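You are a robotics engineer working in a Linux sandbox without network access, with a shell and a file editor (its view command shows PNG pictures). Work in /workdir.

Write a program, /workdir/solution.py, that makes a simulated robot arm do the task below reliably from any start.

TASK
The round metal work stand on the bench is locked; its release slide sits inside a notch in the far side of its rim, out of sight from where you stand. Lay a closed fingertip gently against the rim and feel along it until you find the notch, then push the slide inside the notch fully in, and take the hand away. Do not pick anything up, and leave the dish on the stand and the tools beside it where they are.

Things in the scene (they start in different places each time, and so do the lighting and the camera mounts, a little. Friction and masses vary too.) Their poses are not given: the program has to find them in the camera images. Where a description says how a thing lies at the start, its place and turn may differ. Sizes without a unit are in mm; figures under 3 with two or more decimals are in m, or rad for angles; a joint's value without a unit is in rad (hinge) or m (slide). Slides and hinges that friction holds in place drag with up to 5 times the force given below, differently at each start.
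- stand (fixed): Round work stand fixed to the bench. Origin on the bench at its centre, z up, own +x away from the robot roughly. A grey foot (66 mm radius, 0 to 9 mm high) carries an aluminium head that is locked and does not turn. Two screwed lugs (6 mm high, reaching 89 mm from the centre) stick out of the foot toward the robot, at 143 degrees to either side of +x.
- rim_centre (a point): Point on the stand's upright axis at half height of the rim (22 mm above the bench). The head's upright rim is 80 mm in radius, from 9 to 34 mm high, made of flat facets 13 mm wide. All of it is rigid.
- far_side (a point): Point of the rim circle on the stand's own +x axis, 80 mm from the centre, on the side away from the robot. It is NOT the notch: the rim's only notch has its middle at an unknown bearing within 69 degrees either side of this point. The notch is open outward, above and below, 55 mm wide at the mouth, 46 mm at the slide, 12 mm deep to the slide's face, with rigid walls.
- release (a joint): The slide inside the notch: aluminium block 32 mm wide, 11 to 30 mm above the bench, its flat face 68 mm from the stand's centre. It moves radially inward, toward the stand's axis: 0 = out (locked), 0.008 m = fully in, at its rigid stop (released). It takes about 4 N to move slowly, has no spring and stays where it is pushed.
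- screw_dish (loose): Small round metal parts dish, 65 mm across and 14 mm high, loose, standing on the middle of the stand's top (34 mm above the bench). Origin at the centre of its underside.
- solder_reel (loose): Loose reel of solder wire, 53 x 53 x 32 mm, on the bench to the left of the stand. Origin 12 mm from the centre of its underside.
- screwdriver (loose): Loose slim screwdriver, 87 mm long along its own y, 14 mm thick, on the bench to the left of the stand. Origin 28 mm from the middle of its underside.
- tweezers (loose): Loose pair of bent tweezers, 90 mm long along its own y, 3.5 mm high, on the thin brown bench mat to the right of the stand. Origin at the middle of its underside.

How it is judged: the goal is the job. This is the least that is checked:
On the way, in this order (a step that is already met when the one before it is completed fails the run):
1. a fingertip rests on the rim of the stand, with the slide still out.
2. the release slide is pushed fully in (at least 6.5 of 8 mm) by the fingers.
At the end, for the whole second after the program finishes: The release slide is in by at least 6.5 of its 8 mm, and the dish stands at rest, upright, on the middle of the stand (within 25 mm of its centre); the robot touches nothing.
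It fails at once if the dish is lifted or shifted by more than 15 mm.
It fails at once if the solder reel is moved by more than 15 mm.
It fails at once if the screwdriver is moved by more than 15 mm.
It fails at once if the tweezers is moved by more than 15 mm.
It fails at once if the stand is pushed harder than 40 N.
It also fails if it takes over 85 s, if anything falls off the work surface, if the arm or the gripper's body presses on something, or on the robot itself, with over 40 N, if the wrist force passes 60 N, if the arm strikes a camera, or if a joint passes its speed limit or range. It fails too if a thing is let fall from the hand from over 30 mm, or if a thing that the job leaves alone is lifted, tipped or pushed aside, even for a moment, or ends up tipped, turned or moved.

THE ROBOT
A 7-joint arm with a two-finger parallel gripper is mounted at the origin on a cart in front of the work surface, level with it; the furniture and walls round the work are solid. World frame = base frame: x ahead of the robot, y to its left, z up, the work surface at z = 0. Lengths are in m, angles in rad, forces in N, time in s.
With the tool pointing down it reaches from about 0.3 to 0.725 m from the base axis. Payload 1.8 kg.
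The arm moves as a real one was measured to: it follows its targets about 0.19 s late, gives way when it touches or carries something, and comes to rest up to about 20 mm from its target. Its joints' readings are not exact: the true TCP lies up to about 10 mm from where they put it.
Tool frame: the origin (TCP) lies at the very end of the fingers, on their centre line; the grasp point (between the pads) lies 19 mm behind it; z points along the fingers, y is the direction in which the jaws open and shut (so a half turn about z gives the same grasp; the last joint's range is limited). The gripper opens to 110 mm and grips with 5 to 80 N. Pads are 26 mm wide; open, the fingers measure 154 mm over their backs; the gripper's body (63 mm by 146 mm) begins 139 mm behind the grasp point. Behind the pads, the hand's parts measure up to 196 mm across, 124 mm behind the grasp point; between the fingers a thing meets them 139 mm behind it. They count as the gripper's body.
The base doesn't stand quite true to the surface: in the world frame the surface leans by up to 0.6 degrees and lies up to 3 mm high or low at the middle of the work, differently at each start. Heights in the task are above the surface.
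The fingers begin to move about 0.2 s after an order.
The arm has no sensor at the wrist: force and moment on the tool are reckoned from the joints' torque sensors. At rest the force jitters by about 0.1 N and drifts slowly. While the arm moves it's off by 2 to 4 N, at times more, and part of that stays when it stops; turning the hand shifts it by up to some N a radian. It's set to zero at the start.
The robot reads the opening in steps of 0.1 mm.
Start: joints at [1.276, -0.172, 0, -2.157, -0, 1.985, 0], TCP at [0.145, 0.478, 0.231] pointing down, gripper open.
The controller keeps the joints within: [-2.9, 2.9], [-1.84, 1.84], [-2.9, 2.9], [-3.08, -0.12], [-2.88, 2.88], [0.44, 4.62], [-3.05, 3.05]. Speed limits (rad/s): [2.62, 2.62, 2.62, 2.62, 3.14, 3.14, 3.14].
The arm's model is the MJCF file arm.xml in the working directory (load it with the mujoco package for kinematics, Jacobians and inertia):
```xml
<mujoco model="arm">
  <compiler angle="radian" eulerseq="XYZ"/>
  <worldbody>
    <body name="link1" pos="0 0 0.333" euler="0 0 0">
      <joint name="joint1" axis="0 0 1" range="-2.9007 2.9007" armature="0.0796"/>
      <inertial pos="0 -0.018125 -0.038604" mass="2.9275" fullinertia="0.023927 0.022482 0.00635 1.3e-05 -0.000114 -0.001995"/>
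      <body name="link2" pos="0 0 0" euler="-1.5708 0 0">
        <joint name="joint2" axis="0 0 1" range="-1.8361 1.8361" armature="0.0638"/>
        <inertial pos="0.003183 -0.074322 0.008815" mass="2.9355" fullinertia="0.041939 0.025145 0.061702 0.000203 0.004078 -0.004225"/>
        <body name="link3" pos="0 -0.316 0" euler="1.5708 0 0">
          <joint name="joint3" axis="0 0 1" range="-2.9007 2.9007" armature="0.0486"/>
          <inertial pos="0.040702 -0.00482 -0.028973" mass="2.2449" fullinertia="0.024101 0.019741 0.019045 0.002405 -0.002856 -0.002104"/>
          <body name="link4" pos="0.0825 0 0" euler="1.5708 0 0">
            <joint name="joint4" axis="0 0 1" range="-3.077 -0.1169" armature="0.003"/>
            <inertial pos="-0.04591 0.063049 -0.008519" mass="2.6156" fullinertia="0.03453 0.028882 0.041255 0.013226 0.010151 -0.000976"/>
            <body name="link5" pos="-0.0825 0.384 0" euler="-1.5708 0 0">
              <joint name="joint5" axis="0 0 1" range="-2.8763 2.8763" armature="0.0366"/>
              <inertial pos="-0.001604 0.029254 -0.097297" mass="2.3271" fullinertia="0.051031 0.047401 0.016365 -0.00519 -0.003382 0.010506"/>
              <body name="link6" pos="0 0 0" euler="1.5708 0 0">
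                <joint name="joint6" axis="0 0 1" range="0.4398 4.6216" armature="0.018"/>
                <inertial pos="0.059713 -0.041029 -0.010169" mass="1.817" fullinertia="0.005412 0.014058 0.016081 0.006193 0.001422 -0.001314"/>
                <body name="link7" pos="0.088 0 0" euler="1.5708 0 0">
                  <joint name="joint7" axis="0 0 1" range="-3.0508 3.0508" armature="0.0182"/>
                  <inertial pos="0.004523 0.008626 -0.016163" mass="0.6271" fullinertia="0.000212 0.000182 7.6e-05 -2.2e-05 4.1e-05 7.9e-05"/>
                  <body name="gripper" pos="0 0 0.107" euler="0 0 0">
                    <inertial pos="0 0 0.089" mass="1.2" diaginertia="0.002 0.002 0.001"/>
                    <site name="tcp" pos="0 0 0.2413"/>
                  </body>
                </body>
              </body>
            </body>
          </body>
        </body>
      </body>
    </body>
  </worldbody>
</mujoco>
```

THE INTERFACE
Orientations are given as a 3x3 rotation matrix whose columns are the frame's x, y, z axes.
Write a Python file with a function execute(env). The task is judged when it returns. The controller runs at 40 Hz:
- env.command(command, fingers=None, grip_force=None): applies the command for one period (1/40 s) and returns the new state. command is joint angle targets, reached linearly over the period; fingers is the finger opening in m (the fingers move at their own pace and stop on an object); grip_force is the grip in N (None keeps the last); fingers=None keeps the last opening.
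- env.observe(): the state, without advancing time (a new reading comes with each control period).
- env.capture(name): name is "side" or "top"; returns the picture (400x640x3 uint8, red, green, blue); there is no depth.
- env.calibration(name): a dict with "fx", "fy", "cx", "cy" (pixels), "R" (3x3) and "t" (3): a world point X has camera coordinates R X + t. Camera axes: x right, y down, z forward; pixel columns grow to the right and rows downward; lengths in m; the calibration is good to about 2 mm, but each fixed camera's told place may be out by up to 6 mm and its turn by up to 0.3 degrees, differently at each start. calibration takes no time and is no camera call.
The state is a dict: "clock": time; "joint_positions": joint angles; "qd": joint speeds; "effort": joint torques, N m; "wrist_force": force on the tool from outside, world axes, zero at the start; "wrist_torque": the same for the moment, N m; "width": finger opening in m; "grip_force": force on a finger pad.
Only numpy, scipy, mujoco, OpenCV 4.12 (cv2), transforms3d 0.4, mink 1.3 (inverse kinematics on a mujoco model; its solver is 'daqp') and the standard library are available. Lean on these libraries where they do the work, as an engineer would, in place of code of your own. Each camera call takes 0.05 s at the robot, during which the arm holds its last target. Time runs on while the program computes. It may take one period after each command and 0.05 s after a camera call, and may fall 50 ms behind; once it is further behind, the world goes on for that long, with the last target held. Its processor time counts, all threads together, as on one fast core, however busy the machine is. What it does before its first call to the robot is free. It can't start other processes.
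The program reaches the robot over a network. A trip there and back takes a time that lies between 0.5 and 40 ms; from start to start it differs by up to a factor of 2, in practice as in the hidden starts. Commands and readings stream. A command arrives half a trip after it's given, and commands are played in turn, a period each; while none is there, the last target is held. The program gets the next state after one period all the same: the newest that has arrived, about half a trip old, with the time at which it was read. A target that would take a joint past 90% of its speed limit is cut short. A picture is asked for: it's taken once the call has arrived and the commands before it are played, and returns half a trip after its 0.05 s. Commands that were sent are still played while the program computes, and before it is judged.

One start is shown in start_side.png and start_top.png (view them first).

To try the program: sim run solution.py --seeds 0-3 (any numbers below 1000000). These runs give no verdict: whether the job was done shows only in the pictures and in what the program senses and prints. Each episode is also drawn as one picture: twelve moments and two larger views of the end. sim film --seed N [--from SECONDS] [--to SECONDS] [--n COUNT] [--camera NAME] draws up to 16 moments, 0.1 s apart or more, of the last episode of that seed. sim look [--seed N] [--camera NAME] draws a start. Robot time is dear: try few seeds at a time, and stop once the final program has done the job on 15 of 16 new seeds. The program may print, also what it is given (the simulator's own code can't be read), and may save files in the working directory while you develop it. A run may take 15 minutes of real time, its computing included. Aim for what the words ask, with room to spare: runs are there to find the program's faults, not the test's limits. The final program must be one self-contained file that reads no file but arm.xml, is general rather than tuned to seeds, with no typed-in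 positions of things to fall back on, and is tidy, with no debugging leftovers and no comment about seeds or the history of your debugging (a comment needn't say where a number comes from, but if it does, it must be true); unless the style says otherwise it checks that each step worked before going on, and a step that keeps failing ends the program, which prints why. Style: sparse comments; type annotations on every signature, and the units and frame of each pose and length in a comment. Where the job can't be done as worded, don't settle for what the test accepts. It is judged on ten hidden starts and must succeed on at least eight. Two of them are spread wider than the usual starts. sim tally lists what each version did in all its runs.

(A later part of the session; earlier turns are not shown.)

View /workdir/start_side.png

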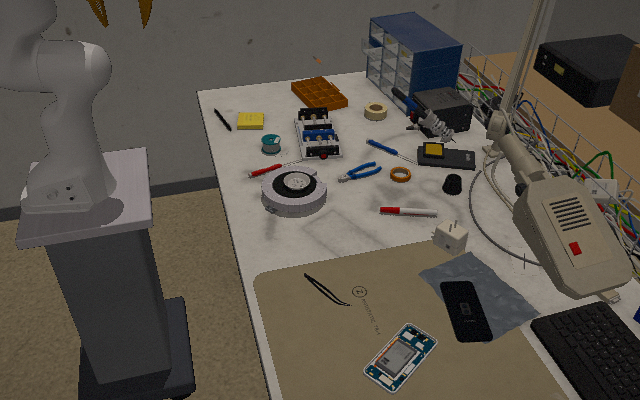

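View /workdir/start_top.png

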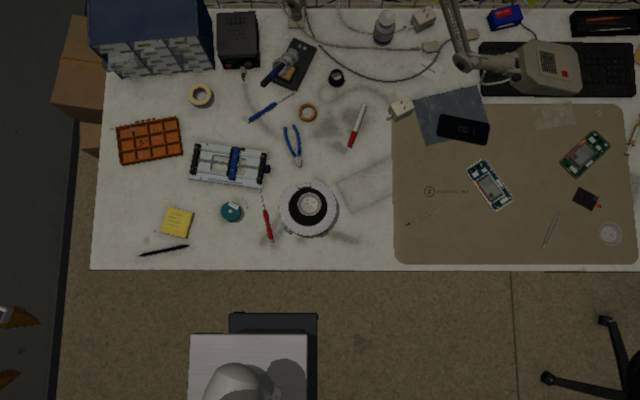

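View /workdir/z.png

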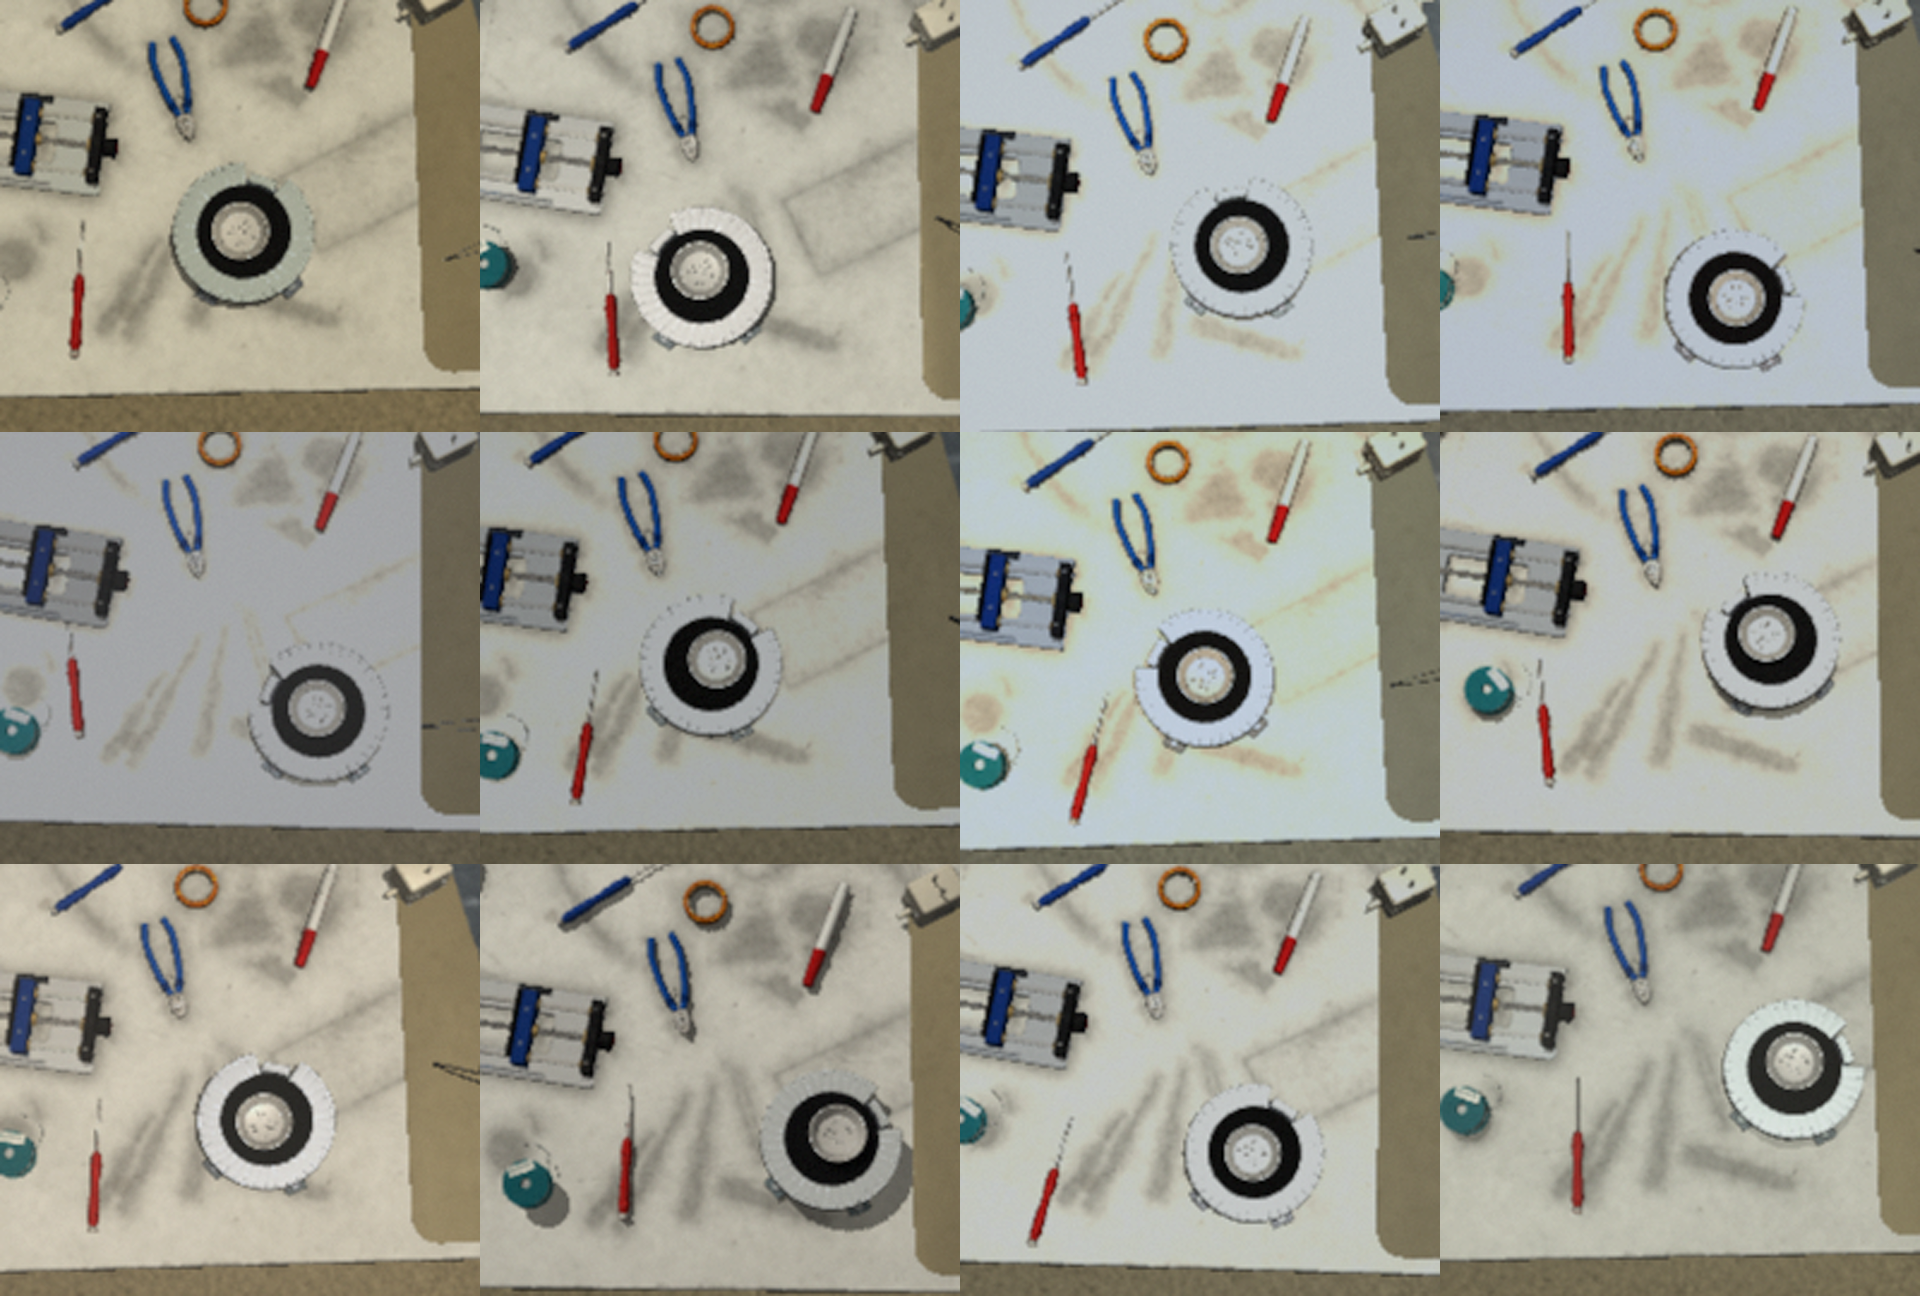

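```bash
cd /workdir; cat > dev/vis.py <<'E'
import numpy as np, cv2, pickle, glob, time
from scipy.optimize import least_squares
from scipy.ndimage import map_coordinates
TOP=0.034
def project(cal,P):
    c=P@np.asarray(cal['R']).T+cal['t']
    return np.stack([cal['fx']*c[...,0]/c[...,2]+cal['cx'],cal['fy']*c[...,1]/c[...,2]+cal['cy']],-1)
def rect(img,cal,xs,ys,z):
    X,Y=np.meshgrid(xs,ys,indexing='ij')
    uv=project(cal,np.stack([X,Y,np.full_like(X,z)],-1)).astype(np.float32)
    return cv2.remap(img,uv[...,0],uv[...,1],cv2.INTER_LINEAR)
out=[]
for f in sorted(glob.glob('dev/cap_*')):
    d=pickle.load(open(f,'rb'))
    for n in d:
        img,cal=d[n]
        g=cv2.cvtColor(img,cv2.COLOR_RGB2GRAY).astype(np.float32)
        xs=np.arange(.2,.85,.003);ys=np.arange(-.65,.65,.003)
        m=rect(g,cal,xs,ys,TOP)
        k=np.arange(-26,27)*.003;r=np.hypot(*np.meshgrid(k,k))
        T=np.where((r>.034)&(r<.052),0,1).astype(np.float32);M=((r<.076)&((r>.04)|(r<.02))).astype(np.float32)
        s=np.nan_to_num(cv2.matchTemplate(m,T,cv2.TM_CCOEFF_NORMED,mask=M),posinf=0,neginf=0)
        i,j=np.unravel_index(s.argmax(),s.shape);c=np.array([xs[i+26],ys[j+26]])
        s2=s.copy();s2[max(0,i-15):i+15,max(0,j-15):j+15]=0
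        a=np.linspace(0,2*np.pi,90,endpoint=False);rr=np.arange(.04,.066,.0005);u=np.c_[np.cos(a),np.sin(a)]
        P=c+u[:,None]*rr[:,None];uv=project(cal,np.concatenate([P,np.full(P.shape[:2]+(1,),TOP)],-1))
        pr=map_coordinates(g,[uv[...,1],uv[...,0]],order=1)
        e=(pr[:,6:]-pr[:,:-6]).argmax(1);pts=c+u*rr[e+3][:,None]
        fit=least_squares(lambda p:np.linalg.norm(pts-p[:2],axis=1)-p[2],[*c,.052],loss='cauchy',f_scale=.001)
        print(n,c,s.max(),s2.max(),fit.x,(abs(fit.fun)<.002).mean())
        out.append(rect(img,cal,fit.x[0]-np.arange(-.15,.15,.0007),fit.x[1]-np.arange(-.15,.15,.0007),TOP))
cv2.imwrite('z.png',np.hstack(out)[...,::-1])
E
python dev/vis.py
```

View /workdir/z.png

```text
top [ 0.5   -0.188] 0.92662996 0.48017904 [ 0.49873551 -0.18896862  0.05328242] 0.9111111111111111
side [ 0.506 -0.203] 0.7214828 0.405267 [ 0.50478212 -0.20322454  0.05368102] 0.8444444444444444
top [ 0.482 -0.146] 0.92189616 0.45445827 [ 0.48083348 -0.14685035  0.05347081] 0.9111111111111111
side [ 0.473 -0.146] 0.77558815 0.40122125 [ 0.47409248 -0.14467334  0.05421169] 0.9111111111111111
```

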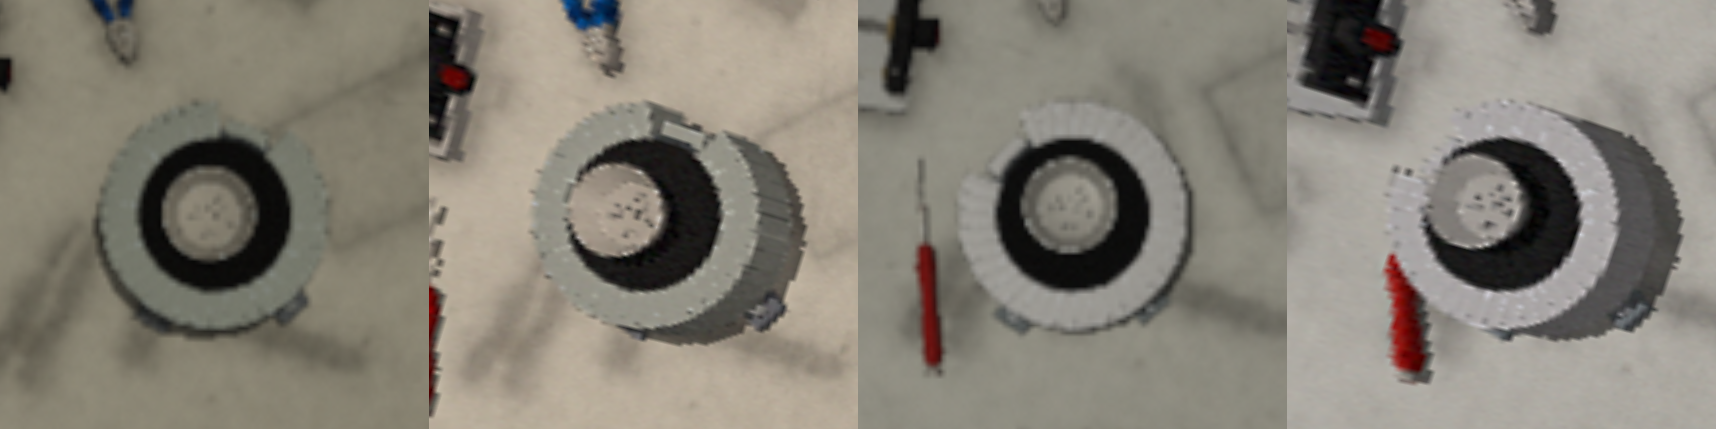

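```bash
cd /workdir; cat > dev/base.py <<'E'
from typing import Any

import cv2
import mink
import mujoco
import numpy as np
from scipy.ndimage import map_coordinates
from scipy.optimize import least_squares

DT = 0.025
TOP_HEIGHT=0.034
PAD_RADIUS=0.0535
class TaskError(Exception):
    pass

def project(cal, points):
    xyz = np.concatenate([points, np.full(points.shape[:-1] + (1,), TOP_HEIGHT)], axis=-1)
    cam = xyz @ np.asarray(cal["R"]).T + cal["t"]
    return cam[..., :2] / cam[..., 2:] * [cal["fx"], cal["fy"]] + [cal["cx"], cal["cy"]]

def find_pad(image, cal):
    grey = cv2.cvtColor(image, cv2.COLOR_RGB2GRAY).astype(np.float32)
    cell, half = 0.003, 26
    grid = np.stack(np.meshgrid(np.arange(0.2, 0.85, cell), np.arange(-0.65, 0.65, cell), indexing="ij"), axis=-1)
    plan = cv2.remap(grey, project(cal, grid).astype(np.float32), None, cv2.INTER_LINEAR)
    axis = np.arange(-half, half + 1) * cell
    r = np.hypot(*np.meshgrid(axis, axis))
    template = ((r < 0.034) | (r > PAD_RADIUS)).astype(np.float32)
    mask = ((r < 0.076) & ((r > 0.04) | (r < 0.02))).astype(np.float32)
    score = np.nan_to_num(cv2.matchTemplate(plan, template, cv2.TM_CCOEFF_NORMED, mask=mask), posinf=0, neginf=0)
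    i, j = np.unravel_index(score.argmax(), score.shape)
    rough = grid[i + half, j + half]
    a = np.linspace(0, 2 * np.pi, 90, endpoint=False)
    rays = np.c_[np.cos(a), np.sin(a)]
    radii = np.arange(0.04, 0.066, 0.0005)
    uv = project(cal, rough + rays[:, None] * radii[:, None])
    profile = map_coordinates(grey, [uv[..., 1], uv[..., 0]], order=1)
    edge = rough + rays * radii[(profile[:, 6:] - profile[:, :-6]).argmax(axis=1) + 3, None]
    fit = least_squares(lambda c: np.linalg.norm(edge - c, axis=1) - PAD_RADIUS, rough, loss="cauchy", f_scale=0.001)
    print(fit.x,score.max(),np.mean(abs(fit.fun)<.002))
    return fit.x

def down(yaw):
    c,s=np.cos(yaw),np.sin(yaw)
    return np.array([[c,s,0],[s,-c,0],[0,0,-1.]])
def rad(b): return np.array([np.cos(b),np.sin(b),0])
LOG=[]
class Arm:
    def __init__(self, env):
        self.env=env
        self.model=mujoco.MjModel.from_xml_path('arm.xml')
        self.data=mujoco.MjData(self.model)
        self.config=mink.Configuration(self.model)
        self.task=mink.FrameTask('tcp','site',position_cost=1.0,orientation_cost=0.5,lm_damping=1e-4)
        self.posture=mink.PostureTask(self.model,cost=[0,0,0.02,0,0,0,0])
        self.posture.set_target(np.zeros(7))
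        self.limits=[mink.ConfigurationLimit(self.model)]
        self.read(env.observe())
        self.config.update(self.state['joint_positions'])
        self.target=self.pos.copy(); R=self.R; self.yaw=np.arctan2(R[1,0],R[0,0]); self.tag=0
    def read(self,s):
        self.state=s
        self.data.qpos[:]=s['joint_positions']; mujoco.mj_kinematics(self.model,self.data)
        self.pos=self.data.site('tcp').xpos.copy(); self.R=self.data.site('tcp').xmat.reshape(3,3).copy()
        self.force=np.array(s['wrist_force'])
    def step(self,target,yaw):
        self.target=np.array(target);self.yaw=yaw
        self.task.set_target(mink.SE3.from_rotation_and_translation(mink.SO3.from_matrix(down(yaw)),self.target))
        for _ in range(2):
            self.config.integrate_inplace(mink.solve_ik(self.config,[self.task,self.posture],DT,'daqp',damping=1e-6,limits=self.limits),DT)
        self.read(self.env.command(self.config.q,fingers=0.0,grip_force=40))
        s=self.state
        LOG.append(np.r_[s['clock'],self.tag,self.target,yaw,self.pos,self.force,s['wrist_torque'],self.config.q,s['joint_positions'],s['effort'],s['qd'],s['width']])
    def move(self,p,yaw,T):
        p0,y0=self.target.copy(),self.yaw;n=int(T/DT)
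        for k in range(1,n+1):
            u=k/n;u=u**3*(10-15*u+6*u*u)
            self.step(p0+(p-p0)*u,y0+(yaw-y0)*u)
    def hold(self,T):
        for _ in range(int(T/DT)): self.step(self.target,self.yaw)
E
cat dev/base.py > dev/e1.py; cat >> dev/e1.py <<'E'
def execute(env):
    arm=Arm(env)
    cs=[find_pad(env.capture(n),env.calibration(n)) for n in('top','side')]
    c=np.r_[.6*cs[0]+.4*cs[1],0]
    print(arm.yaw)
    try:
        b=np.radians(-125)
        arm.move(c+.125*rad(b)+[0,0,.2],b,5)
        arm.tag=1;arm.move(c+.125*rad(b)+[0,0,.045],b,2);arm.hold(1)
        for n in('top','side'): cv2.imwrite('dev/h_%s.png'%n,env.capture(n)[...,::-1])
        arm.tag=2
        def probe(d,F,L):
            f0=arm.force.copy();p0=arm.target.copy()
            while -(arm.force-f0)@d<F and (arm.target-p0)@d<L: arm.step(arm.target+d*.012*DT,arm.yaw)
            arm.hold(1)
        probe(np.array([0,0,-1.]),12,.08)
        z=arm.pos[2];print('z',z)
        arm.tag=3
        arm.move(np.r_[arm.target[:2],z+.02],b,1.5);arm.hold(1)
        for _ in range(60): arm.step(arm.target+[0,0,1.5*DT*(z+.02-arm.pos[2])],b)
        arm.tag=4
        probe(-rad(b),14,.07)
        print('r',np.linalg.norm((arm.pos-c)[:2]))
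        for n in('top','side'): cv2.imwrite('dev/c_%s.png'%n,env.capture(n)[...,::-1])
        arm.tag=5
        arm.move(arm.target+.04*rad(b),b,3);arm.hold(.5)
        arm.tag=6
        r=.125;zt=arm.target[2]+.01
        arm.move(c+r*rad(b)+[0,0,zt],b,1)
        for bb in np.arange(b,1.7,.25*DT): arm.step(c+r*rad(bb)+[0,0,zt],bb)
        arm.hold(1)
    finally:
        np.save('dev/log.npy',np.array(LOG))
E
sim run dev/e1.py --seeds 0; python -c "import matplotlib"
```

```text
seed 0: ran (47.2 s)
  peaks (forces smoothed over 0.04 s; joint_speed as a share of its limit): {'wrist_N': 15.55, 'joint_speed': 0.37}
  printed:
    [ 0.4808361  -0.14684534] 0.95143396 0.9111111111111111
    [ 0.47392694 -0.1451068 ] 0.81747293 0.8222222222222222
    1.275999846653457
    z 0.0059908039280328895
    r 0.09231513702114044
seed 0 drawn, picture: /workdir/pics/film_3_0.png
1 run
Traceback (most recent call last):
  File "<string>", line 1, in <module>
    import matplotlib
ModuleNotFoundError: No module named 'matplotlib'
```

```bash
cd /workdir; cat > dev/plot.py <<'E'
import cv2,numpy as np
def plot(t,rows,fn='z.png',W=1600,H=230):
    ims=[];cols=[(0,0,220),(0,150,0),(220,0,0),(0,0,0),(200,0,200)]
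    for name,Y in rows:
        Y=np.array(Y).reshape(len(t),-1);im=np.full((H,W,3),255,np.uint8);lo,hi=np.nanmin(Y),np.nanmax(Y)+1e-9
        X=60+(t-t[0])/(t[-1]-t[0])*(W-70);f=lambda y:H-15-(y-lo)/(hi-lo)*(H-30)
        st=10**np.floor(np.log10((hi-lo)/3));st*=1 if (hi-lo)/st<10 else 2 if (hi-lo)/st<18 else 5
        for v in np.arange(np.ceil(lo/st)*st,hi,st):
            cv2.line(im,(60,int(f(v))),(W,int(f(v))),(220,)*3);cv2.putText(im,'%.3g'%v,(2,int(f(v))+4),0,.4,(0,0,0))
        for v in range(int(t[0])+1,int(t[-1])+1,2):
            x=int(np.interp(v,t,X));cv2.line(im,(x,0),(x,H),(230,)*3);cv2.putText(im,str(v),(x,H-2),0,.35,(0,0,0))
        for k in range(Y.shape[1]): cv2.polylines(im,[np.c_[X,f(Y[:,k])].astype(np.int32)],False,cols[k%5],1,cv2.LINE_AA)
        cv2.putText(im,name,(70,14),0,.5,(0,0,0));ims.append(im)
    cv2.imwrite(fn,np.vstack(ims))
E
cd dev; python -c "
from plot import *
L=np.load('log.npy');L=L[L[:,1]>0];t=L[:,0]
b=L[:,5];e=(L[:,6:9]-L[:,2:5])*1e3
def loc(v):return np.c_[v[:,0]*np.cos(b)+v[:,1]*np.sin(b),-v[:,0]*np.sin(b)+v[:,1]*np.cos(b),v[:,2]]
e[:80]=0
c=np.array([.478,-.146,0])
plot(t,[('tag',L[:,1]),('err r,t,z',loc(e)),('F r t z',loc(L[:,9:12])),('z',np.minimum(L[:,[4,8]],.06)*1e3),('r',np.c_[loc(L[:,2:5]-c)[:,0],loc(L[:,6:9]-c)[:,0]]*1e3),('qerr',np.clip((L[:,22:29]-L[:,15:22])[:,[0,1,3,4,5]],-.03,.03))],'../z.png')
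a=[cv2.resize(cv2.imread(f)[y:y+150,x:x+150],None,fx=5,fy=5,interpolation=cv2.INTER_CUBIC) for f,x,y in[('h_side.png',200,90),('c_side.png',200,90)]]
cv2.imwrite('../z2.png',np.hstack(a))
"
```

View /workdir/z.png

View /workdir/z2.png

View /workdir/pics/film_3_0.png

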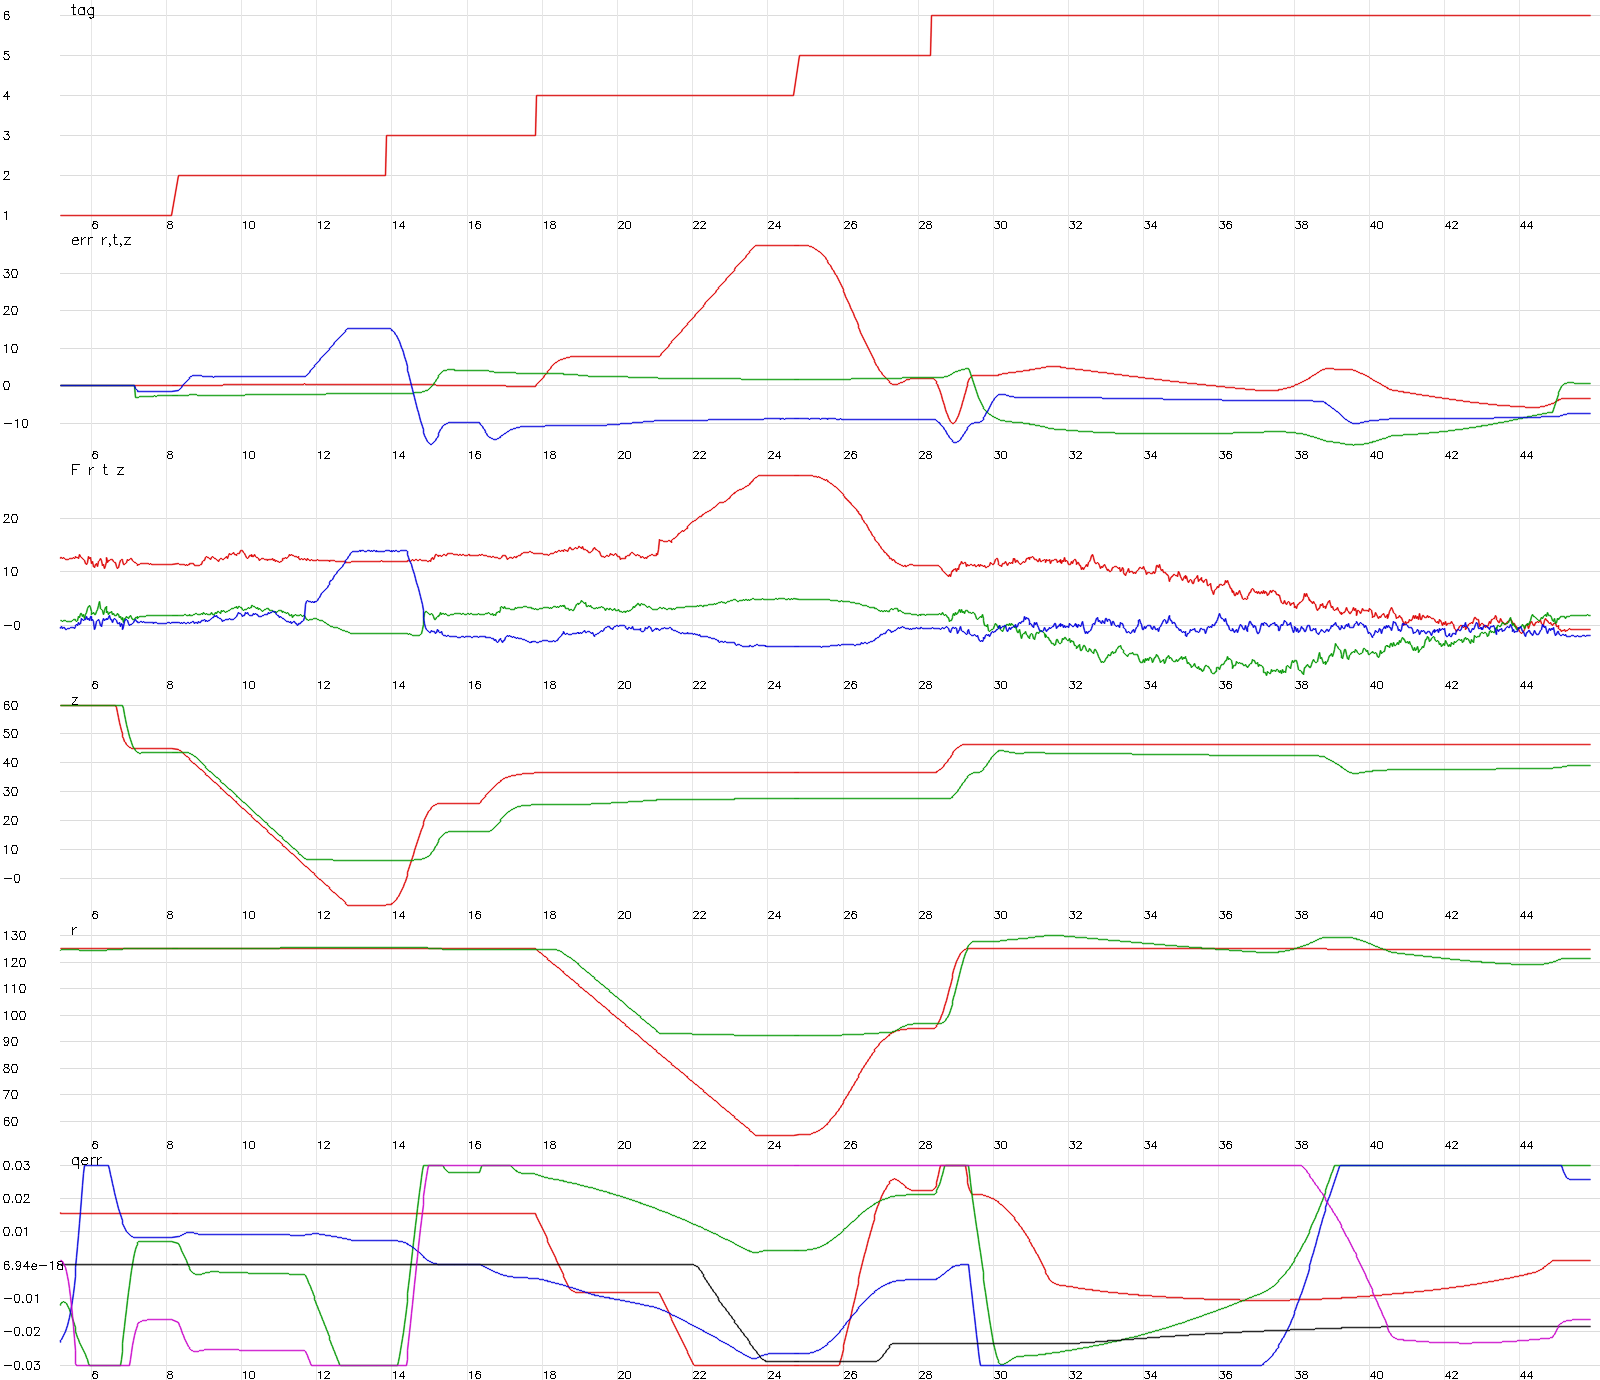

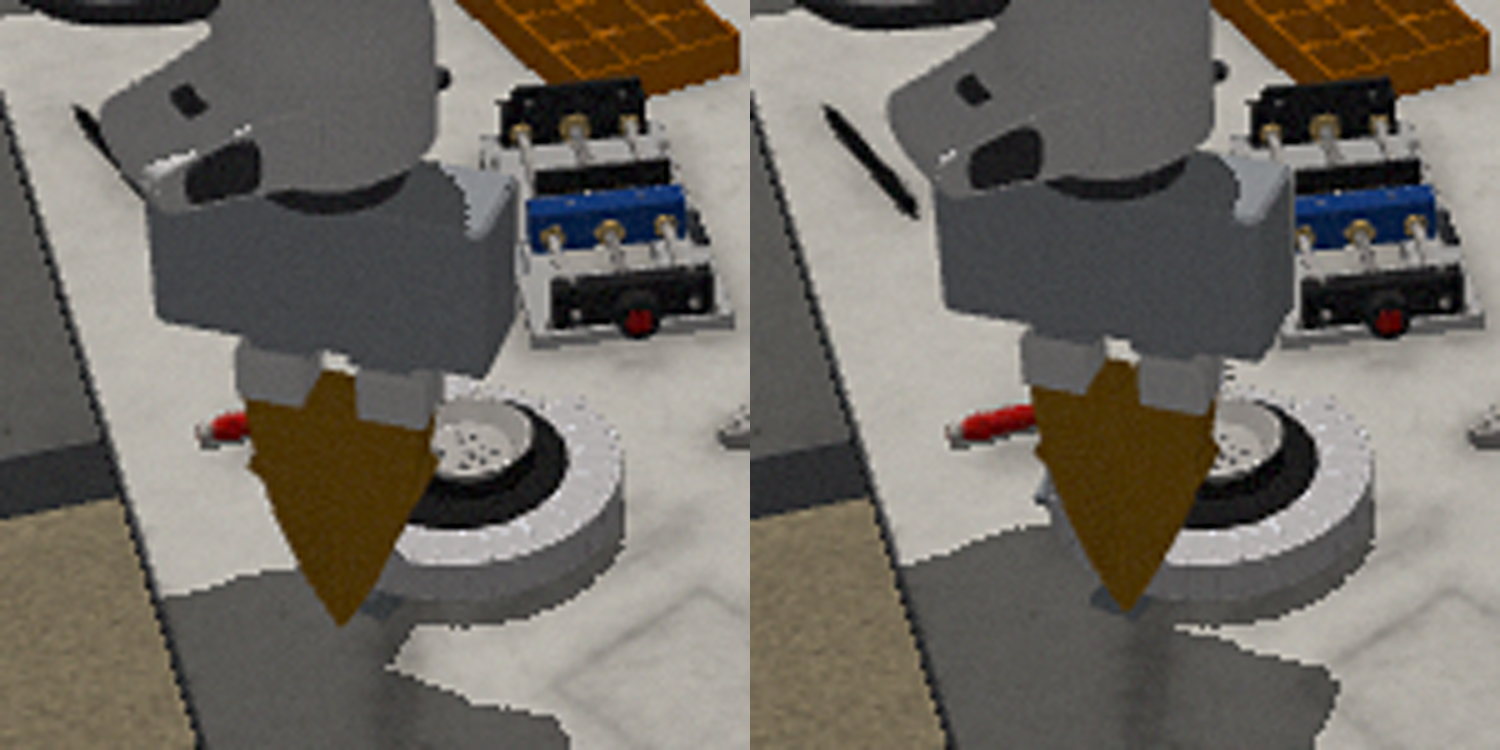

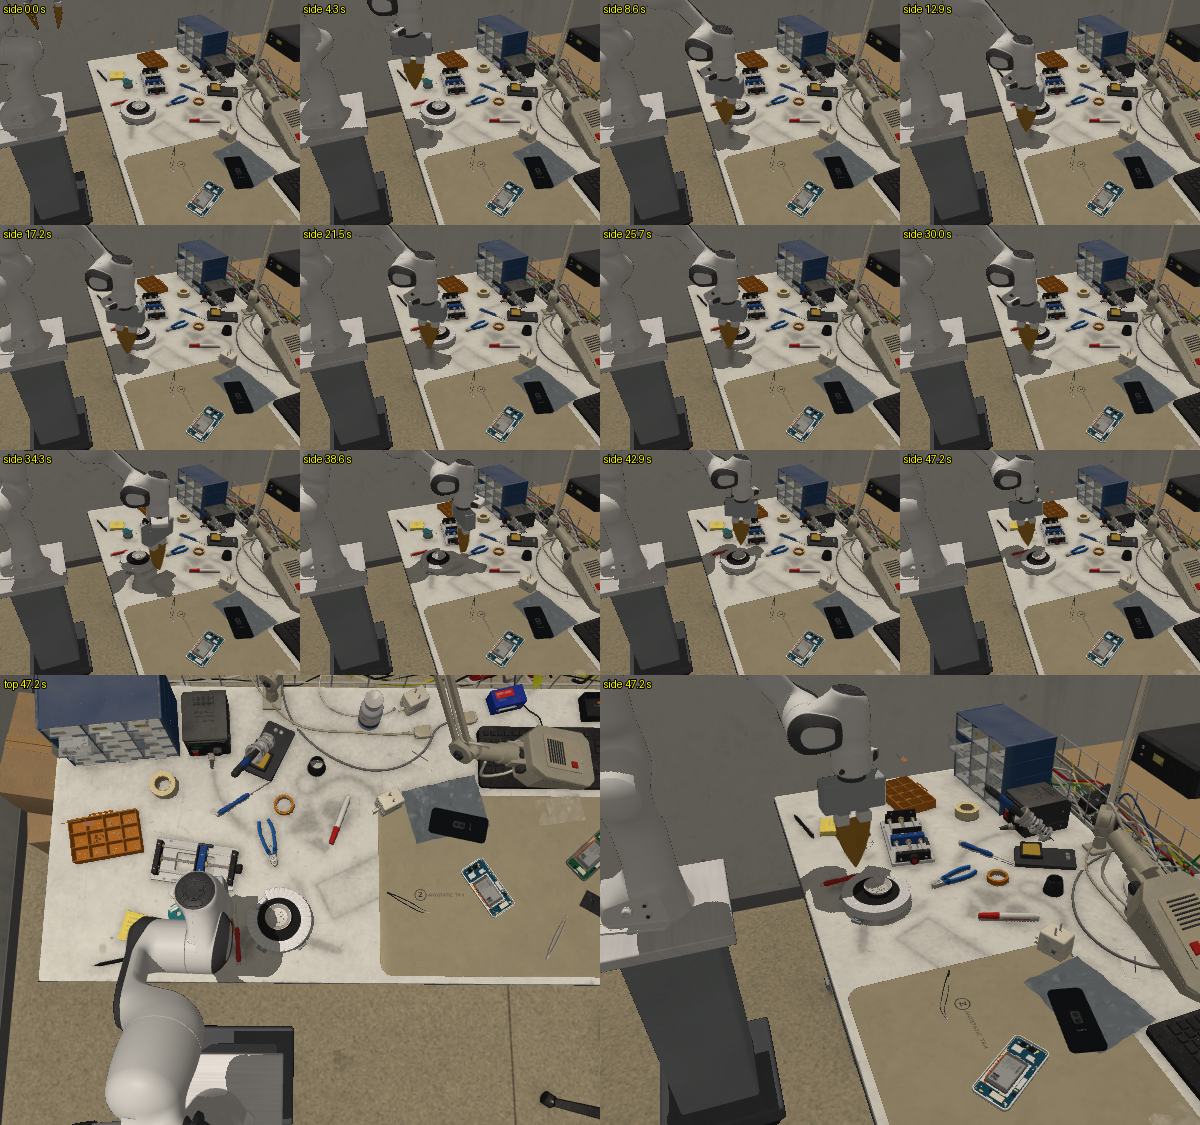

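```bash
cd /workdir; cat > solution.py <<'E'
"""Feel along the work stand's rim for its notch and push the release slide in.

Units: m, rad, N, s. Positions are in the world (base) frame. A bearing is an angle about
the stand's axis, from world +x. The hand points down with its x axis along the bearing, so
that the thin wedge of the closed fingers lies across the rim and fits into the notch.
"""
from collections import deque
from pathlib import Path
from typing import Any

import cv2
import mink
import mujoco
import numpy as np
from scipy.ndimage import map_coordinates
from scipy.optimize import least_squares

DT = 0.025  # s, control period
ARM_LAG = 0.19  # s
DEADLINE = 78.0  # s, leaves time to take the hand away
RADIAL, TANGENT, UP = 0, 1, 2  # axes of the bearing frame

TOP_HEIGHT = 0.034  # m above the bench
PAD_RADIUS = 0.0535  # m, the black disc on the stand's top
RIM_RADIUS = 0.080  # m
NOTCH_HALF_ANGLE = np.arcsin(0.0275 / RIM_RADIUS)  # rad
NOTCH_DEPTH = 0.012  # m, radial, rim to the face of the locked slide
SLIDE_TRAVEL = 0.008  # m, radial
ON_RIM = RIM_RADIUS + 0.013  # m, stand's axis to the TCP with the fingers' side on the rim

TIP_HEIGHT = 0.019  # m above the bench: below the slide's top, above the tools
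CLEAR_HEIGHT = 0.16  # m, world z for travel
START_BEARING = np.radians(-135)  # rad, on the right, where the rim is sure to be whole
END_BEARING = np.radians(115)  # rad, past the leftmost possible notch
PROBE_SPEED = 0.012  # m/s
SWEEP_SPEED = 0.020  # m/s along the rim
SWEEP_LEAN = 0.015  # m, radial: the target lies this far inside the fingertip
DROP = 0.005  # m, radial: a fall this far inside the rim means the notch
TOUCH_FORCE = 4.0  # N
MAX_PUSH_FORCE = 30.0  # N


class TaskError(Exception):
    """A step did not work."""


def bearing_frame(bearing: float) -> np.ndarray:
    """Rotation whose columns are the radial, tangent and up directions in the world."""
    c, s = np.cos(bearing), np.sin(bearing)
    return np.array([[c, -s, 0.0], [s, c, 0.0], [0.0, 0.0, 1.0]])


def from_polar(centre: np.ndarray, radius: float, bearing: float, z: float) -> np.ndarray:
    """World point (m) at a radius (m) and bearing (rad) about centre (world xy, m)."""
    return np.r_[centre + radius * bearing_frame(bearing)[:2, RADIAL], z]


def to_polar(centre: np.ndarray, point: np.ndarray) -> tuple[float, float]:
    """Radius (m) and bearing (rad) of a world point (m) about centre (world xy, m)."""
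    dx, dy = point[:2] - centre
    return float(np.hypot(dx, dy)), float(np.arctan2(dy, dx))


def project(cal: dict[str, Any], points: np.ndarray) -> np.ndarray:
    """Pixels (column, row) of world xy points (m) at the height of the stand's top."""
    xyz = np.concatenate([points, np.full(points.shape[:-1] + (1,), TOP_HEIGHT)], axis=-1)
    cam = xyz @ np.asarray(cal["R"]).T + cal["t"]
    return cam[..., :2] / cam[..., 2:] * [cal["fx"], cal["fy"]] + [cal["cx"], cal["cy"]]


def find_pad(image: np.ndarray, cal: dict[str, Any]) -> np.ndarray | None:
    """Centre (world xy, m) of the black disc between the dish and the bright rim, if seen."""
    grey = cv2.cvtColor(image, cv2.COLOR_RGB2GRAY).astype(np.float32)
    cell, half = 0.003, 26  # m per cell of the plan view; cells
    reach = np.arange(0.2, 0.85, cell), np.arange(-0.65, 0.65, cell)  # world x and y, m
    grid = np.stack(np.meshgrid(*reach, indexing="ij"), axis=-1)
    plan = cv2.remap(grey, project(cal, grid).astype(np.float32), None, cv2.INTER_LINEAR)
    axis = np.arange(-half, half + 1) * cell
    r = np.hypot(*np.meshgrid(axis, axis))  # m from the template's centre
    template = ((r < 0.034) | (r > PAD_RADIUS)).astype(np.float32)
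    mask = ((r < 0.02) | ((r > 0.04) & (r < 0.076))).astype(np.float32)
    score = cv2.matchTemplate(plan, template, cv2.TM_CCOEFF_NORMED, mask=mask)
    score[~(np.abs(score) <= 1.0)] = 0.0
    i, j = np.unravel_index(score.argmax(), score.shape)
    rough = grid[i + half, j + half]

    angles = np.linspace(0, 2 * np.pi, 90, endpoint=False)
    rays = np.c_[np.cos(angles), np.sin(angles)]
    radii = np.arange(0.04, 0.066, 0.0005)  # m
    uv = project(cal, rough + rays[:, None] * radii[:, None])
    profiles = map_coordinates(grey, [uv[..., 1], uv[..., 0]], order=1)
    edge = rough + rays * radii[(profiles[:, 6:] - profiles[:, :-6]).argmax(axis=1) + 3, None]
    fit = least_squares(lambda c: np.linalg.norm(edge - c, axis=1) - PAD_RADIUS, rough,
                        loss="cauchy", f_scale=0.001)
    return fit.x if score[i, j] > 0.5 and np.mean(np.abs(fit.fun) < 0.002) > 0.5 else None


def locate_stand(env: Any) -> np.ndarray:
    """The stand's axis (world xy, m) as the cameras see it."""
    for _ in range(3):
        top, side = (find_pad(env.capture(name), env.calibration(name)) for name in ("top", "side"))
        if top is None:
            continue
        if side is None:
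            return top
        if np.linalg.norm(top - side) < 0.04:
            return 0.65 * top + 0.35 * side
    raise TaskError("the stand was not found in the pictures")


class Arm:
    """Cartesian servo of the closed, downward hand. A PI loop takes out sag and joint friction."""

    def __init__(self, env: Any) -> None:
        self.env = env
        self.model = mujoco.MjModel.from_xml_path(str(Path("arm.xml")))
        self.data = mujoco.MjData(self.model)
        self.ik = mink.Configuration(self.model)
        self.tool_task = mink.FrameTask("tcp", "site", position_cost=1.0, orientation_cost=0.5)
        self.elbow_task = mink.PostureTask(self.model, cost=[0, 0, 0.02, 0, 0, 0, 0])
        self.elbow_task.set_target(np.zeros(self.model.nq))
        self.limits = [mink.ConfigurationLimit(self.model)]
        self.trail: deque[np.ndarray] = deque(maxlen=10)  # latest TCP positions, world, m
        self.forces: deque[np.ndarray] = deque(maxlen=4)  # latest wrist forces, world, N
        self.deadline = DEADLINE
        self.read(env.observe())
        self.ik.update(self.data.qpos)
        tool = self.data.site("tcp").xmat.reshape(3, 3)
        self.yaw = float(np.arctan2(tool[1, 0], tool[0, 0]))  # rad, tool x from world +x
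        self.goal = self.tip.copy()  # world, m
        self.expected = self.tip.copy()  # the goal as the lagging arm should follow it, world, m
        self.trim = np.zeros(3)  # integral term, bearing frame, m

    @property
    def tip(self) -> np.ndarray:
        """TCP by the joint readings, world, m."""
        return self.trail[-1]

    @property
    def force(self) -> np.ndarray:
        """World, N. Its offset changes with the hand's yaw, so only differences are used."""
        return np.mean(self.forces, axis=0)

    def read(self, state: dict[str, Any]) -> None:
        self.state = state
        self.data.qpos[:] = state["joint_positions"]
        mujoco.mj_kinematics(self.model, self.data)
        self.trail.append(self.data.site("tcp").xpos.copy())
        self.forces.append(np.array(state["wrist_force"]))

    def step(self, goal: np.ndarray, yaw: float, soft: int | None = None) -> None:
        """One period toward goal (world, m). Along the soft axis the arm is left a spring."""
        if self.state["clock"] > self.deadline:
            raise TaskError("out of time")
        frame = bearing_frame(yaw)
        self.goal, self.yaw = goal, yaw
        self.expected += (goal - self.expected) * DT / ARM_LAG
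        error = frame.T @ (self.expected - self.tip)
        if soft is not None:
            error[soft] = 0.0
            self.trim[soft] *= 0.9
        self.trim = np.clip(self.trim + 3.5 * error * DT, -0.03, 0.03)
        target = goal + frame @ (self.trim + np.clip(0.8 * error, -0.015, 0.015))
        rotation = mink.SO3.from_matrix(frame * [1, -1, -1])
        self.tool_task.set_target(mink.SE3.from_rotation_and_translation(rotation, target))
        for _ in range(2):
            velocity = mink.solve_ik(self.ik, [self.tool_task, self.elbow_task], DT, "daqp",
                                     damping=1e-5, limits=self.limits)
            self.ik.integrate_inplace(velocity, DT)
        self.read(self.env.command(self.ik.q, fingers=0.0, grip_force=40.0))

    def move(self, goal: np.ndarray, yaw: float, duration: float, soft: int | None = None) -> None:
        """Smooth straight move to goal (world, m)."""
        start, start_yaw = self.goal, self.yaw
        for u in np.linspace(0, 1, round(duration / DT) + 1)[1:]:
            blend = u * u * (3 - 2 * u)
            self.step(start + (goal - start) * blend, start_yaw + (yaw - start_yaw) * blend, soft)

    def reach(self, goal: np.ndarray, yaw: float, duration: float) -> None:
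        """Move to goal (world, m) and check that the fingertip gets there."""
        self.move(goal, yaw, duration)
        for _ in range(round(3.0 / DT)):
            self.step(goal, yaw)
            if np.linalg.norm(self.tip - goal) < 0.002:
                return
        if np.linalg.norm(self.tip - goal) > 0.005:
            raise TaskError(f"the fingertip did not get to {goal.round(3)}")

    def ease_off(self, axis: int) -> None:
        """Stop pressing along an axis of the bearing frame."""
        direction = bearing_frame(self.yaw)[:, axis]
        slack = direction @ (self.tip - self.goal)  # m
        self.move(self.goal + slack * direction, self.yaw, 0.15 + abs(slack) / 0.07, axis)
        self.expected += direction * (direction @ (self.goal - self.expected))

    def probe(self, axis: int, sign: int, distance: float) -> bool:
        """Creep up to distance (m) along an axis of the bearing frame; True on a touch."""
        direction = sign * bearing_frame(self.yaw)[:, axis]
        self.move(self.goal, self.yaw, 0.25)
        start, baseline = self.tip, self.force
        while direction @ (self.tip - start) < distance:
            self.step(self.goal + direction * PROBE_SPEED * DT, self.yaw, axis)
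            resistance = direction @ (baseline - self.force)  # N
            stalled = direction @ (self.tip - self.trail[0]) < 0.0008
            lead = direction @ (self.goal - self.tip)  # m
            if stalled and ((resistance > TOUCH_FORCE and lead > 0.008) or lead > 0.03):
                return True
        return False


def measure_bench(arm: Arm, centre: np.ndarray) -> float:
    """Touch the top of the rim; returns the bench's height as the arm reads it (world z, m)."""
    radius = RIM_RADIUS - 0.005  # m
    arm.move(from_polar(centre, radius, START_BEARING, CLEAR_HEIGHT), START_BEARING, 4.0)
    arm.reach(from_polar(centre, radius, START_BEARING, TOP_HEIGHT + 0.022), START_BEARING, 1.5)
    if arm.state["width"] > 0.003:
        raise TaskError("the fingers did not close")
    if not arm.probe(UP, -1, TOP_HEIGHT + 0.04):
        raise TaskError("felt nothing under the fingertip")
    z = arm.tip[2]
    arm.ease_off(UP)
    # A fingertip that just misses the top comes down on the bench beside it.
    return z - TOP_HEIGHT if z > TOP_HEIGHT / 2 else z


def touch_rim(arm: Arm, centre: np.ndarray, bench: float) -> None:
    """Lay the fingertip against the upright rim; bench is a world z (m)."""
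    outside, above = ON_RIM + 0.022, bench + TOP_HEIGHT + 0.012  # radius and world z, m
    arm.move(np.r_[arm.goal[:2], above], START_BEARING, 0.7)
    arm.reach(from_polar(centre, outside, START_BEARING, above), START_BEARING, 1.0)
    arm.reach(from_polar(centre, outside, START_BEARING, bench + TIP_HEIGHT), START_BEARING, 1.0)
    if not arm.probe(RADIAL, -1, 0.044):
        raise TaskError("the rim is not where the cameras saw it")


def fit_rim(samples: np.ndarray, bearing: float) -> tuple[float, np.ndarray]:
    """Fit a circle to (radius m, bearing rad) samples of the TCP on the rim.

    Returns its radius at the given bearing (m) and the shift of its centre (world xy, m).
    """
    radii, bearings = samples.T
    rows = np.c_[np.ones_like(radii), np.cos(bearings), np.sin(bearings)]
    prior = np.diag([1.0, 0.3, 0.3])
    offset = np.linalg.solve(rows.T @ rows + prior ** 2, rows.T @ (radii - ON_RIM))
    return ON_RIM + offset @ [1.0, np.cos(bearing), np.sin(bearing)], offset[1:]


def feel_for_notch(arm: Arm, centre: np.ndarray, z: float, end: float,
                   lean: float) -> tuple[np.ndarray, float, float] | None:
    """Slide along the rim at world height z (m) toward the bearing end until the fingertip falls in.

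    Returns the stand's axis as felt (world xy, m) and, about it, the TCP's radius on the
    rim (m) and the bearing at which it fell (rad); None if there was no notch.
    """
    sign = np.sign(end - arm.yaw)
    samples = [to_polar(centre, arm.tip)]
    speed = 0.0  # m/s
    while sign * (end - arm.yaw) > 0:
        radius, bearing = to_polar(centre, arm.tip)
        speed = min(speed + SWEEP_SPEED * DT, SWEEP_SPEED)
        yaw = arm.yaw + sign * speed / ON_RIM * DT
        if sign * (yaw - bearing) * ON_RIM > 0.025:
            raise TaskError("the fingertip is caught on the way along the rim")
        felt = np.array(samples)
        # The newest samples are left out of the fit: they may be inside the notch already.
        behind = sign * (bearing - felt[:, 1]) > 0.12
        if behind.sum() > 10:
            rim, shift = fit_rim(felt[behind], bearing)
            if radius < rim - DROP:
                edge = felt[np.flatnonzero(felt[:, 0] > rim - DROP / 3)[-1], 1]
                axis = centre + shift
                return axis, *to_polar(axis, from_polar(centre, rim, edge, z))
        samples.append((radius, bearing))
        arm.step(from_polar(centre, radius - lean, yaw, z), yaw, RADIAL)
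    return None


def centre_in_notch(arm: Arm, centre: np.ndarray, rim: float, edge: float, sign: int, z: float) -> None:
    """Feel the notch's other wall and stop midway between the walls, short of the slide.

    rim is the TCP's radius on the rim (m), edge the bearing of the fall (rad), z a world height (m).
    """
    inside = rim - 0.65 * NOTCH_DEPTH  # m, radius
    guess = edge + sign * 0.7 * NOTCH_HALF_ANGLE
    arm.goal, arm.expected = arm.tip.copy(), arm.tip.copy()
    arm.trim[TANGENT] *= 0.5
    arm.reach(from_polar(centre, inside, guess, z), guess, 1.0)
    if not arm.probe(TANGENT, sign, 0.04):
        raise TaskError("the dip in the rim has no second wall")
    wall = to_polar(centre, arm.tip)[1]
    arm.ease_off(TANGENT)
    print(f"notch felt from {np.degrees(edge):.0f} to {np.degrees(wall):.0f} degrees")
    if not 0.5 < sign * (wall - edge) / NOTCH_HALF_ANGLE < 2.3:
        raise TaskError("the dip in the rim is not as wide as the notch")
    middle = (edge + wall) / 2
    arm.reach(from_polar(centre, inside, middle, z), middle, 1.0)


def push_slide(arm: Arm, centre: np.ndarray, rim: float) -> bool:
    """Push inward until the slide is at its stop; rim is the TCP's radius on the rim (m)."""
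    inward = -bearing_frame(arm.yaw)[:, RADIAL]
    arm.move(arm.goal, arm.yaw, 0.4)
    baseline, z = arm.force, arm.goal[2]
    resistance = travel = 0.0  # N; m, radial
    last_travel = moving_force = 0.0  # the same when the slide last moved
    while resistance < MAX_PUSH_FORCE and inward @ (arm.goal - arm.tip) < 0.095:
        arm.step(arm.goal + inward * 0.016 * DT, arm.yaw, RADIAL)
        resistance = inward @ (baseline - arm.force)
        travel = rim - NOTCH_DEPTH - to_polar(centre, arm.tip)[0]
        if travel > SLIDE_TRAVEL + 0.005 or abs(arm.tip[2] - z) > 0.006:
            arm.ease_off(RADIAL)
            raise TaskError("the fingertip slipped off the slide")
        if travel > last_travel + 0.0006:
            last_travel, moving_force = travel, resistance
        if travel > SLIDE_TRAVEL - 0.002 and resistance > max(moving_force, 4.0) + 7.0:
            break
    print(f"slide pushed {travel * 1000:.1f} mm with {resistance:.0f} N")
    arm.ease_off(RADIAL)
    return travel > SLIDE_TRAVEL - 0.0015


def release_stand(arm: Arm, centre: np.ndarray) -> None:
    """The whole job but the retreat; centre is the stand's axis as seen (world xy, m)."""
    bench = measure_bench(arm, centre)
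    z = bench + TIP_HEIGHT
    touch_rim(arm, centre, bench)
    for sign, end, lean in ((1, END_BEARING, SWEEP_LEAN), (-1, START_BEARING, 1.4 * SWEEP_LEAN)):
        notch = feel_for_notch(arm, centre, z, end, lean)
        if notch is not None:
            break
    else:
        raise TaskError("no notch felt in two passes along the rim")
    centre, rim, edge = notch
    centre_in_notch(arm, centre, rim, edge, sign, z)
    before_slide = arm.goal
    for _ in range(2):
        pushed = push_slide(arm, centre, rim)
        arm.reach(before_slide, arm.yaw, 0.8)
        if pushed:
            return
    raise TaskError("the slide does not go fully in")


def take_hand_away(arm: Arm) -> None:
    arm.deadline = np.inf
    arm.ease_off(RADIAL)
    arm.goal, arm.expected = arm.tip.copy(), arm.tip.copy()
    arm.move(np.r_[arm.goal[:2], max(arm.goal[2], CLEAR_HEIGHT)], arm.yaw, 2.0)
    arm.move(arm.goal, arm.yaw, 0.5)


def execute(env: Any) -> None:
    arm = Arm(env)
    try:
        release_stand(arm, locate_stand(env))
        print("the stand is released")
    except TaskError as error:
        print(f"stopped: {error}")
    take_hand_away(arm)
E
cat > dev/wrap.py <<'E'

import pickle, time as _t, sys as _s
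_exec=execute; _LOG=[]; _step=Arm.step; _C=[]
def _st(self,goal,yaw,soft=None):
    _step(self,goal,yaw,soft)
    f=_s._getframe(1)
    while f.f_code.co_name in('move','reach','probe','ease_off'): f=f.f_back
    R=self.data.site('tcp').xmat.reshape(3,3)
    _LOG.append((f.f_code.co_name,np.r_[self.state['clock'],goal,yaw,self.tip,self.forces[-1],self.trim,R[:,2],np.arctan2(R[1,0],R[0,0])]))
Arm.step=_st
_loc=locate_stand
def locate_stand(env):
    c=_loc(env);_C.append(c);return c
_cin=centre_in_notch
def centre_in_notch(arm,c,rim,edge,sign,z):
    print('seen',_C[0].round(4),'shift',((c-_C[0])*1e3).round(1),'rim',round(rim*1e3,1),'bench',round((z-TIP_HEIGHT)*1e3,1));_C.append(c)
    _cin(arm,c,rim,edge,sign,z)
def execute(env):
    d={'a':{n:(env.capture(n),env.calibration(n)) for n in('top','side')}}
    try: _exec(env)
    finally:
        d['b']={n:env.capture(n) for n in('top','side')};d['log']=_LOG;d['c']=_C
        fn='run_%d'%(int(abs(_C[0][0]*_C[0][1])*1e9)%100000);print(fn)
        pickle.dump(d,open('/workdir/dev/%s.pkl'%fn,'wb'))
E
cat > dev/show.py <<'E'
import sys,pickle;sys.path.insert(0,'dev')
from plot import *
d=pickle.load(open('dev/%s.pkl'%sys.argv[1],'rb'));L=np.array([l[1] for l in d['log']]);N=[l[0] for l in d['log']]
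print([(N[i],round(L[i,0],1)) for i in range(len(N)) if i==0 or N[i]!=N[i-1]])
y0=L[0,4];L=L[230:-85];t=L[:,0];b=L[:,4];c=np.r_[d['c'][-1],0]
def loc(v):return np.c_[v[:,0]*np.cos(b)+v[:,1]*np.sin(b),-v[:,0]*np.sin(b)+v[:,1]*np.cos(b),v[:,2]]
e=np.exp(1j*L[:,17])-np.exp(1j*y0);F=L[:,8]+1j*L[:,9];k=F[:10].mean()/e[:10].mean();F=F-k*e;print('bias',k)
r=np.linalg.norm((L[:,5:8]-c)[:,:2],axis=1)*1e3
plot(t,[('r',r),('yaw, bearing, true yaw',np.degrees(np.c_[b,np.arctan2(L[:,6]-c[1],L[:,5]-c[0]),L[:,17]])),('z',np.minimum(L[:,[3,7]],.06)*1e3),('F r t z',loc(np.c_[F.real,F.imag,L[:,10]])),('trim',L[:,11:14]*1e3),('tilt',np.degrees(loc(L[:,14:17])[:,:2]))])
E
cat > dev/go.sh <<'E'
cd /workdir; cat solution.py dev/wrap.py > dev/logged.py; sim run dev/logged.py --seeds $1
E
sh dev/go.sh 0-1
```

```text
seed 0: ran (46.15 s, 0.17 s of it while the program computed)
  peaks (forces smoothed over 0.04 s; joint_speed as a share of its limit): {'wrist_N': 20.62, 'joint_speed': 0.34}
  printed:
    seen [ 0.4784 -0.1463] shift [ 4.7 -2.6] rim 93.3 bench 5.6
    notch felt from 35 to 60 degrees
    slide pushed 8.7 mm with 22 N
    the stand is released
    run_71642
seed 1: ran (43.48 s, 0.17 s of it while the program computed)
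  peaks (forces smoothed over 0.04 s; joint_speed as a share of its limit): {'wrist_N': 23.25, 'joint_speed': 0.36}
  printed:
    seen [ 0.5009 -0.194 ] shift [ 8.6 -4.2] rim 93.4 bench 3.6
    notch felt from -35 to -9 degrees
    slide pushed 9.4 mm with 23 N
    the stand is released
    run_50896
seed 0 drawn, picture: /workdir/pics/film_5_0.png
seed 1 drawn, picture: /workdir/pics/film_5_1.png
2 run
```

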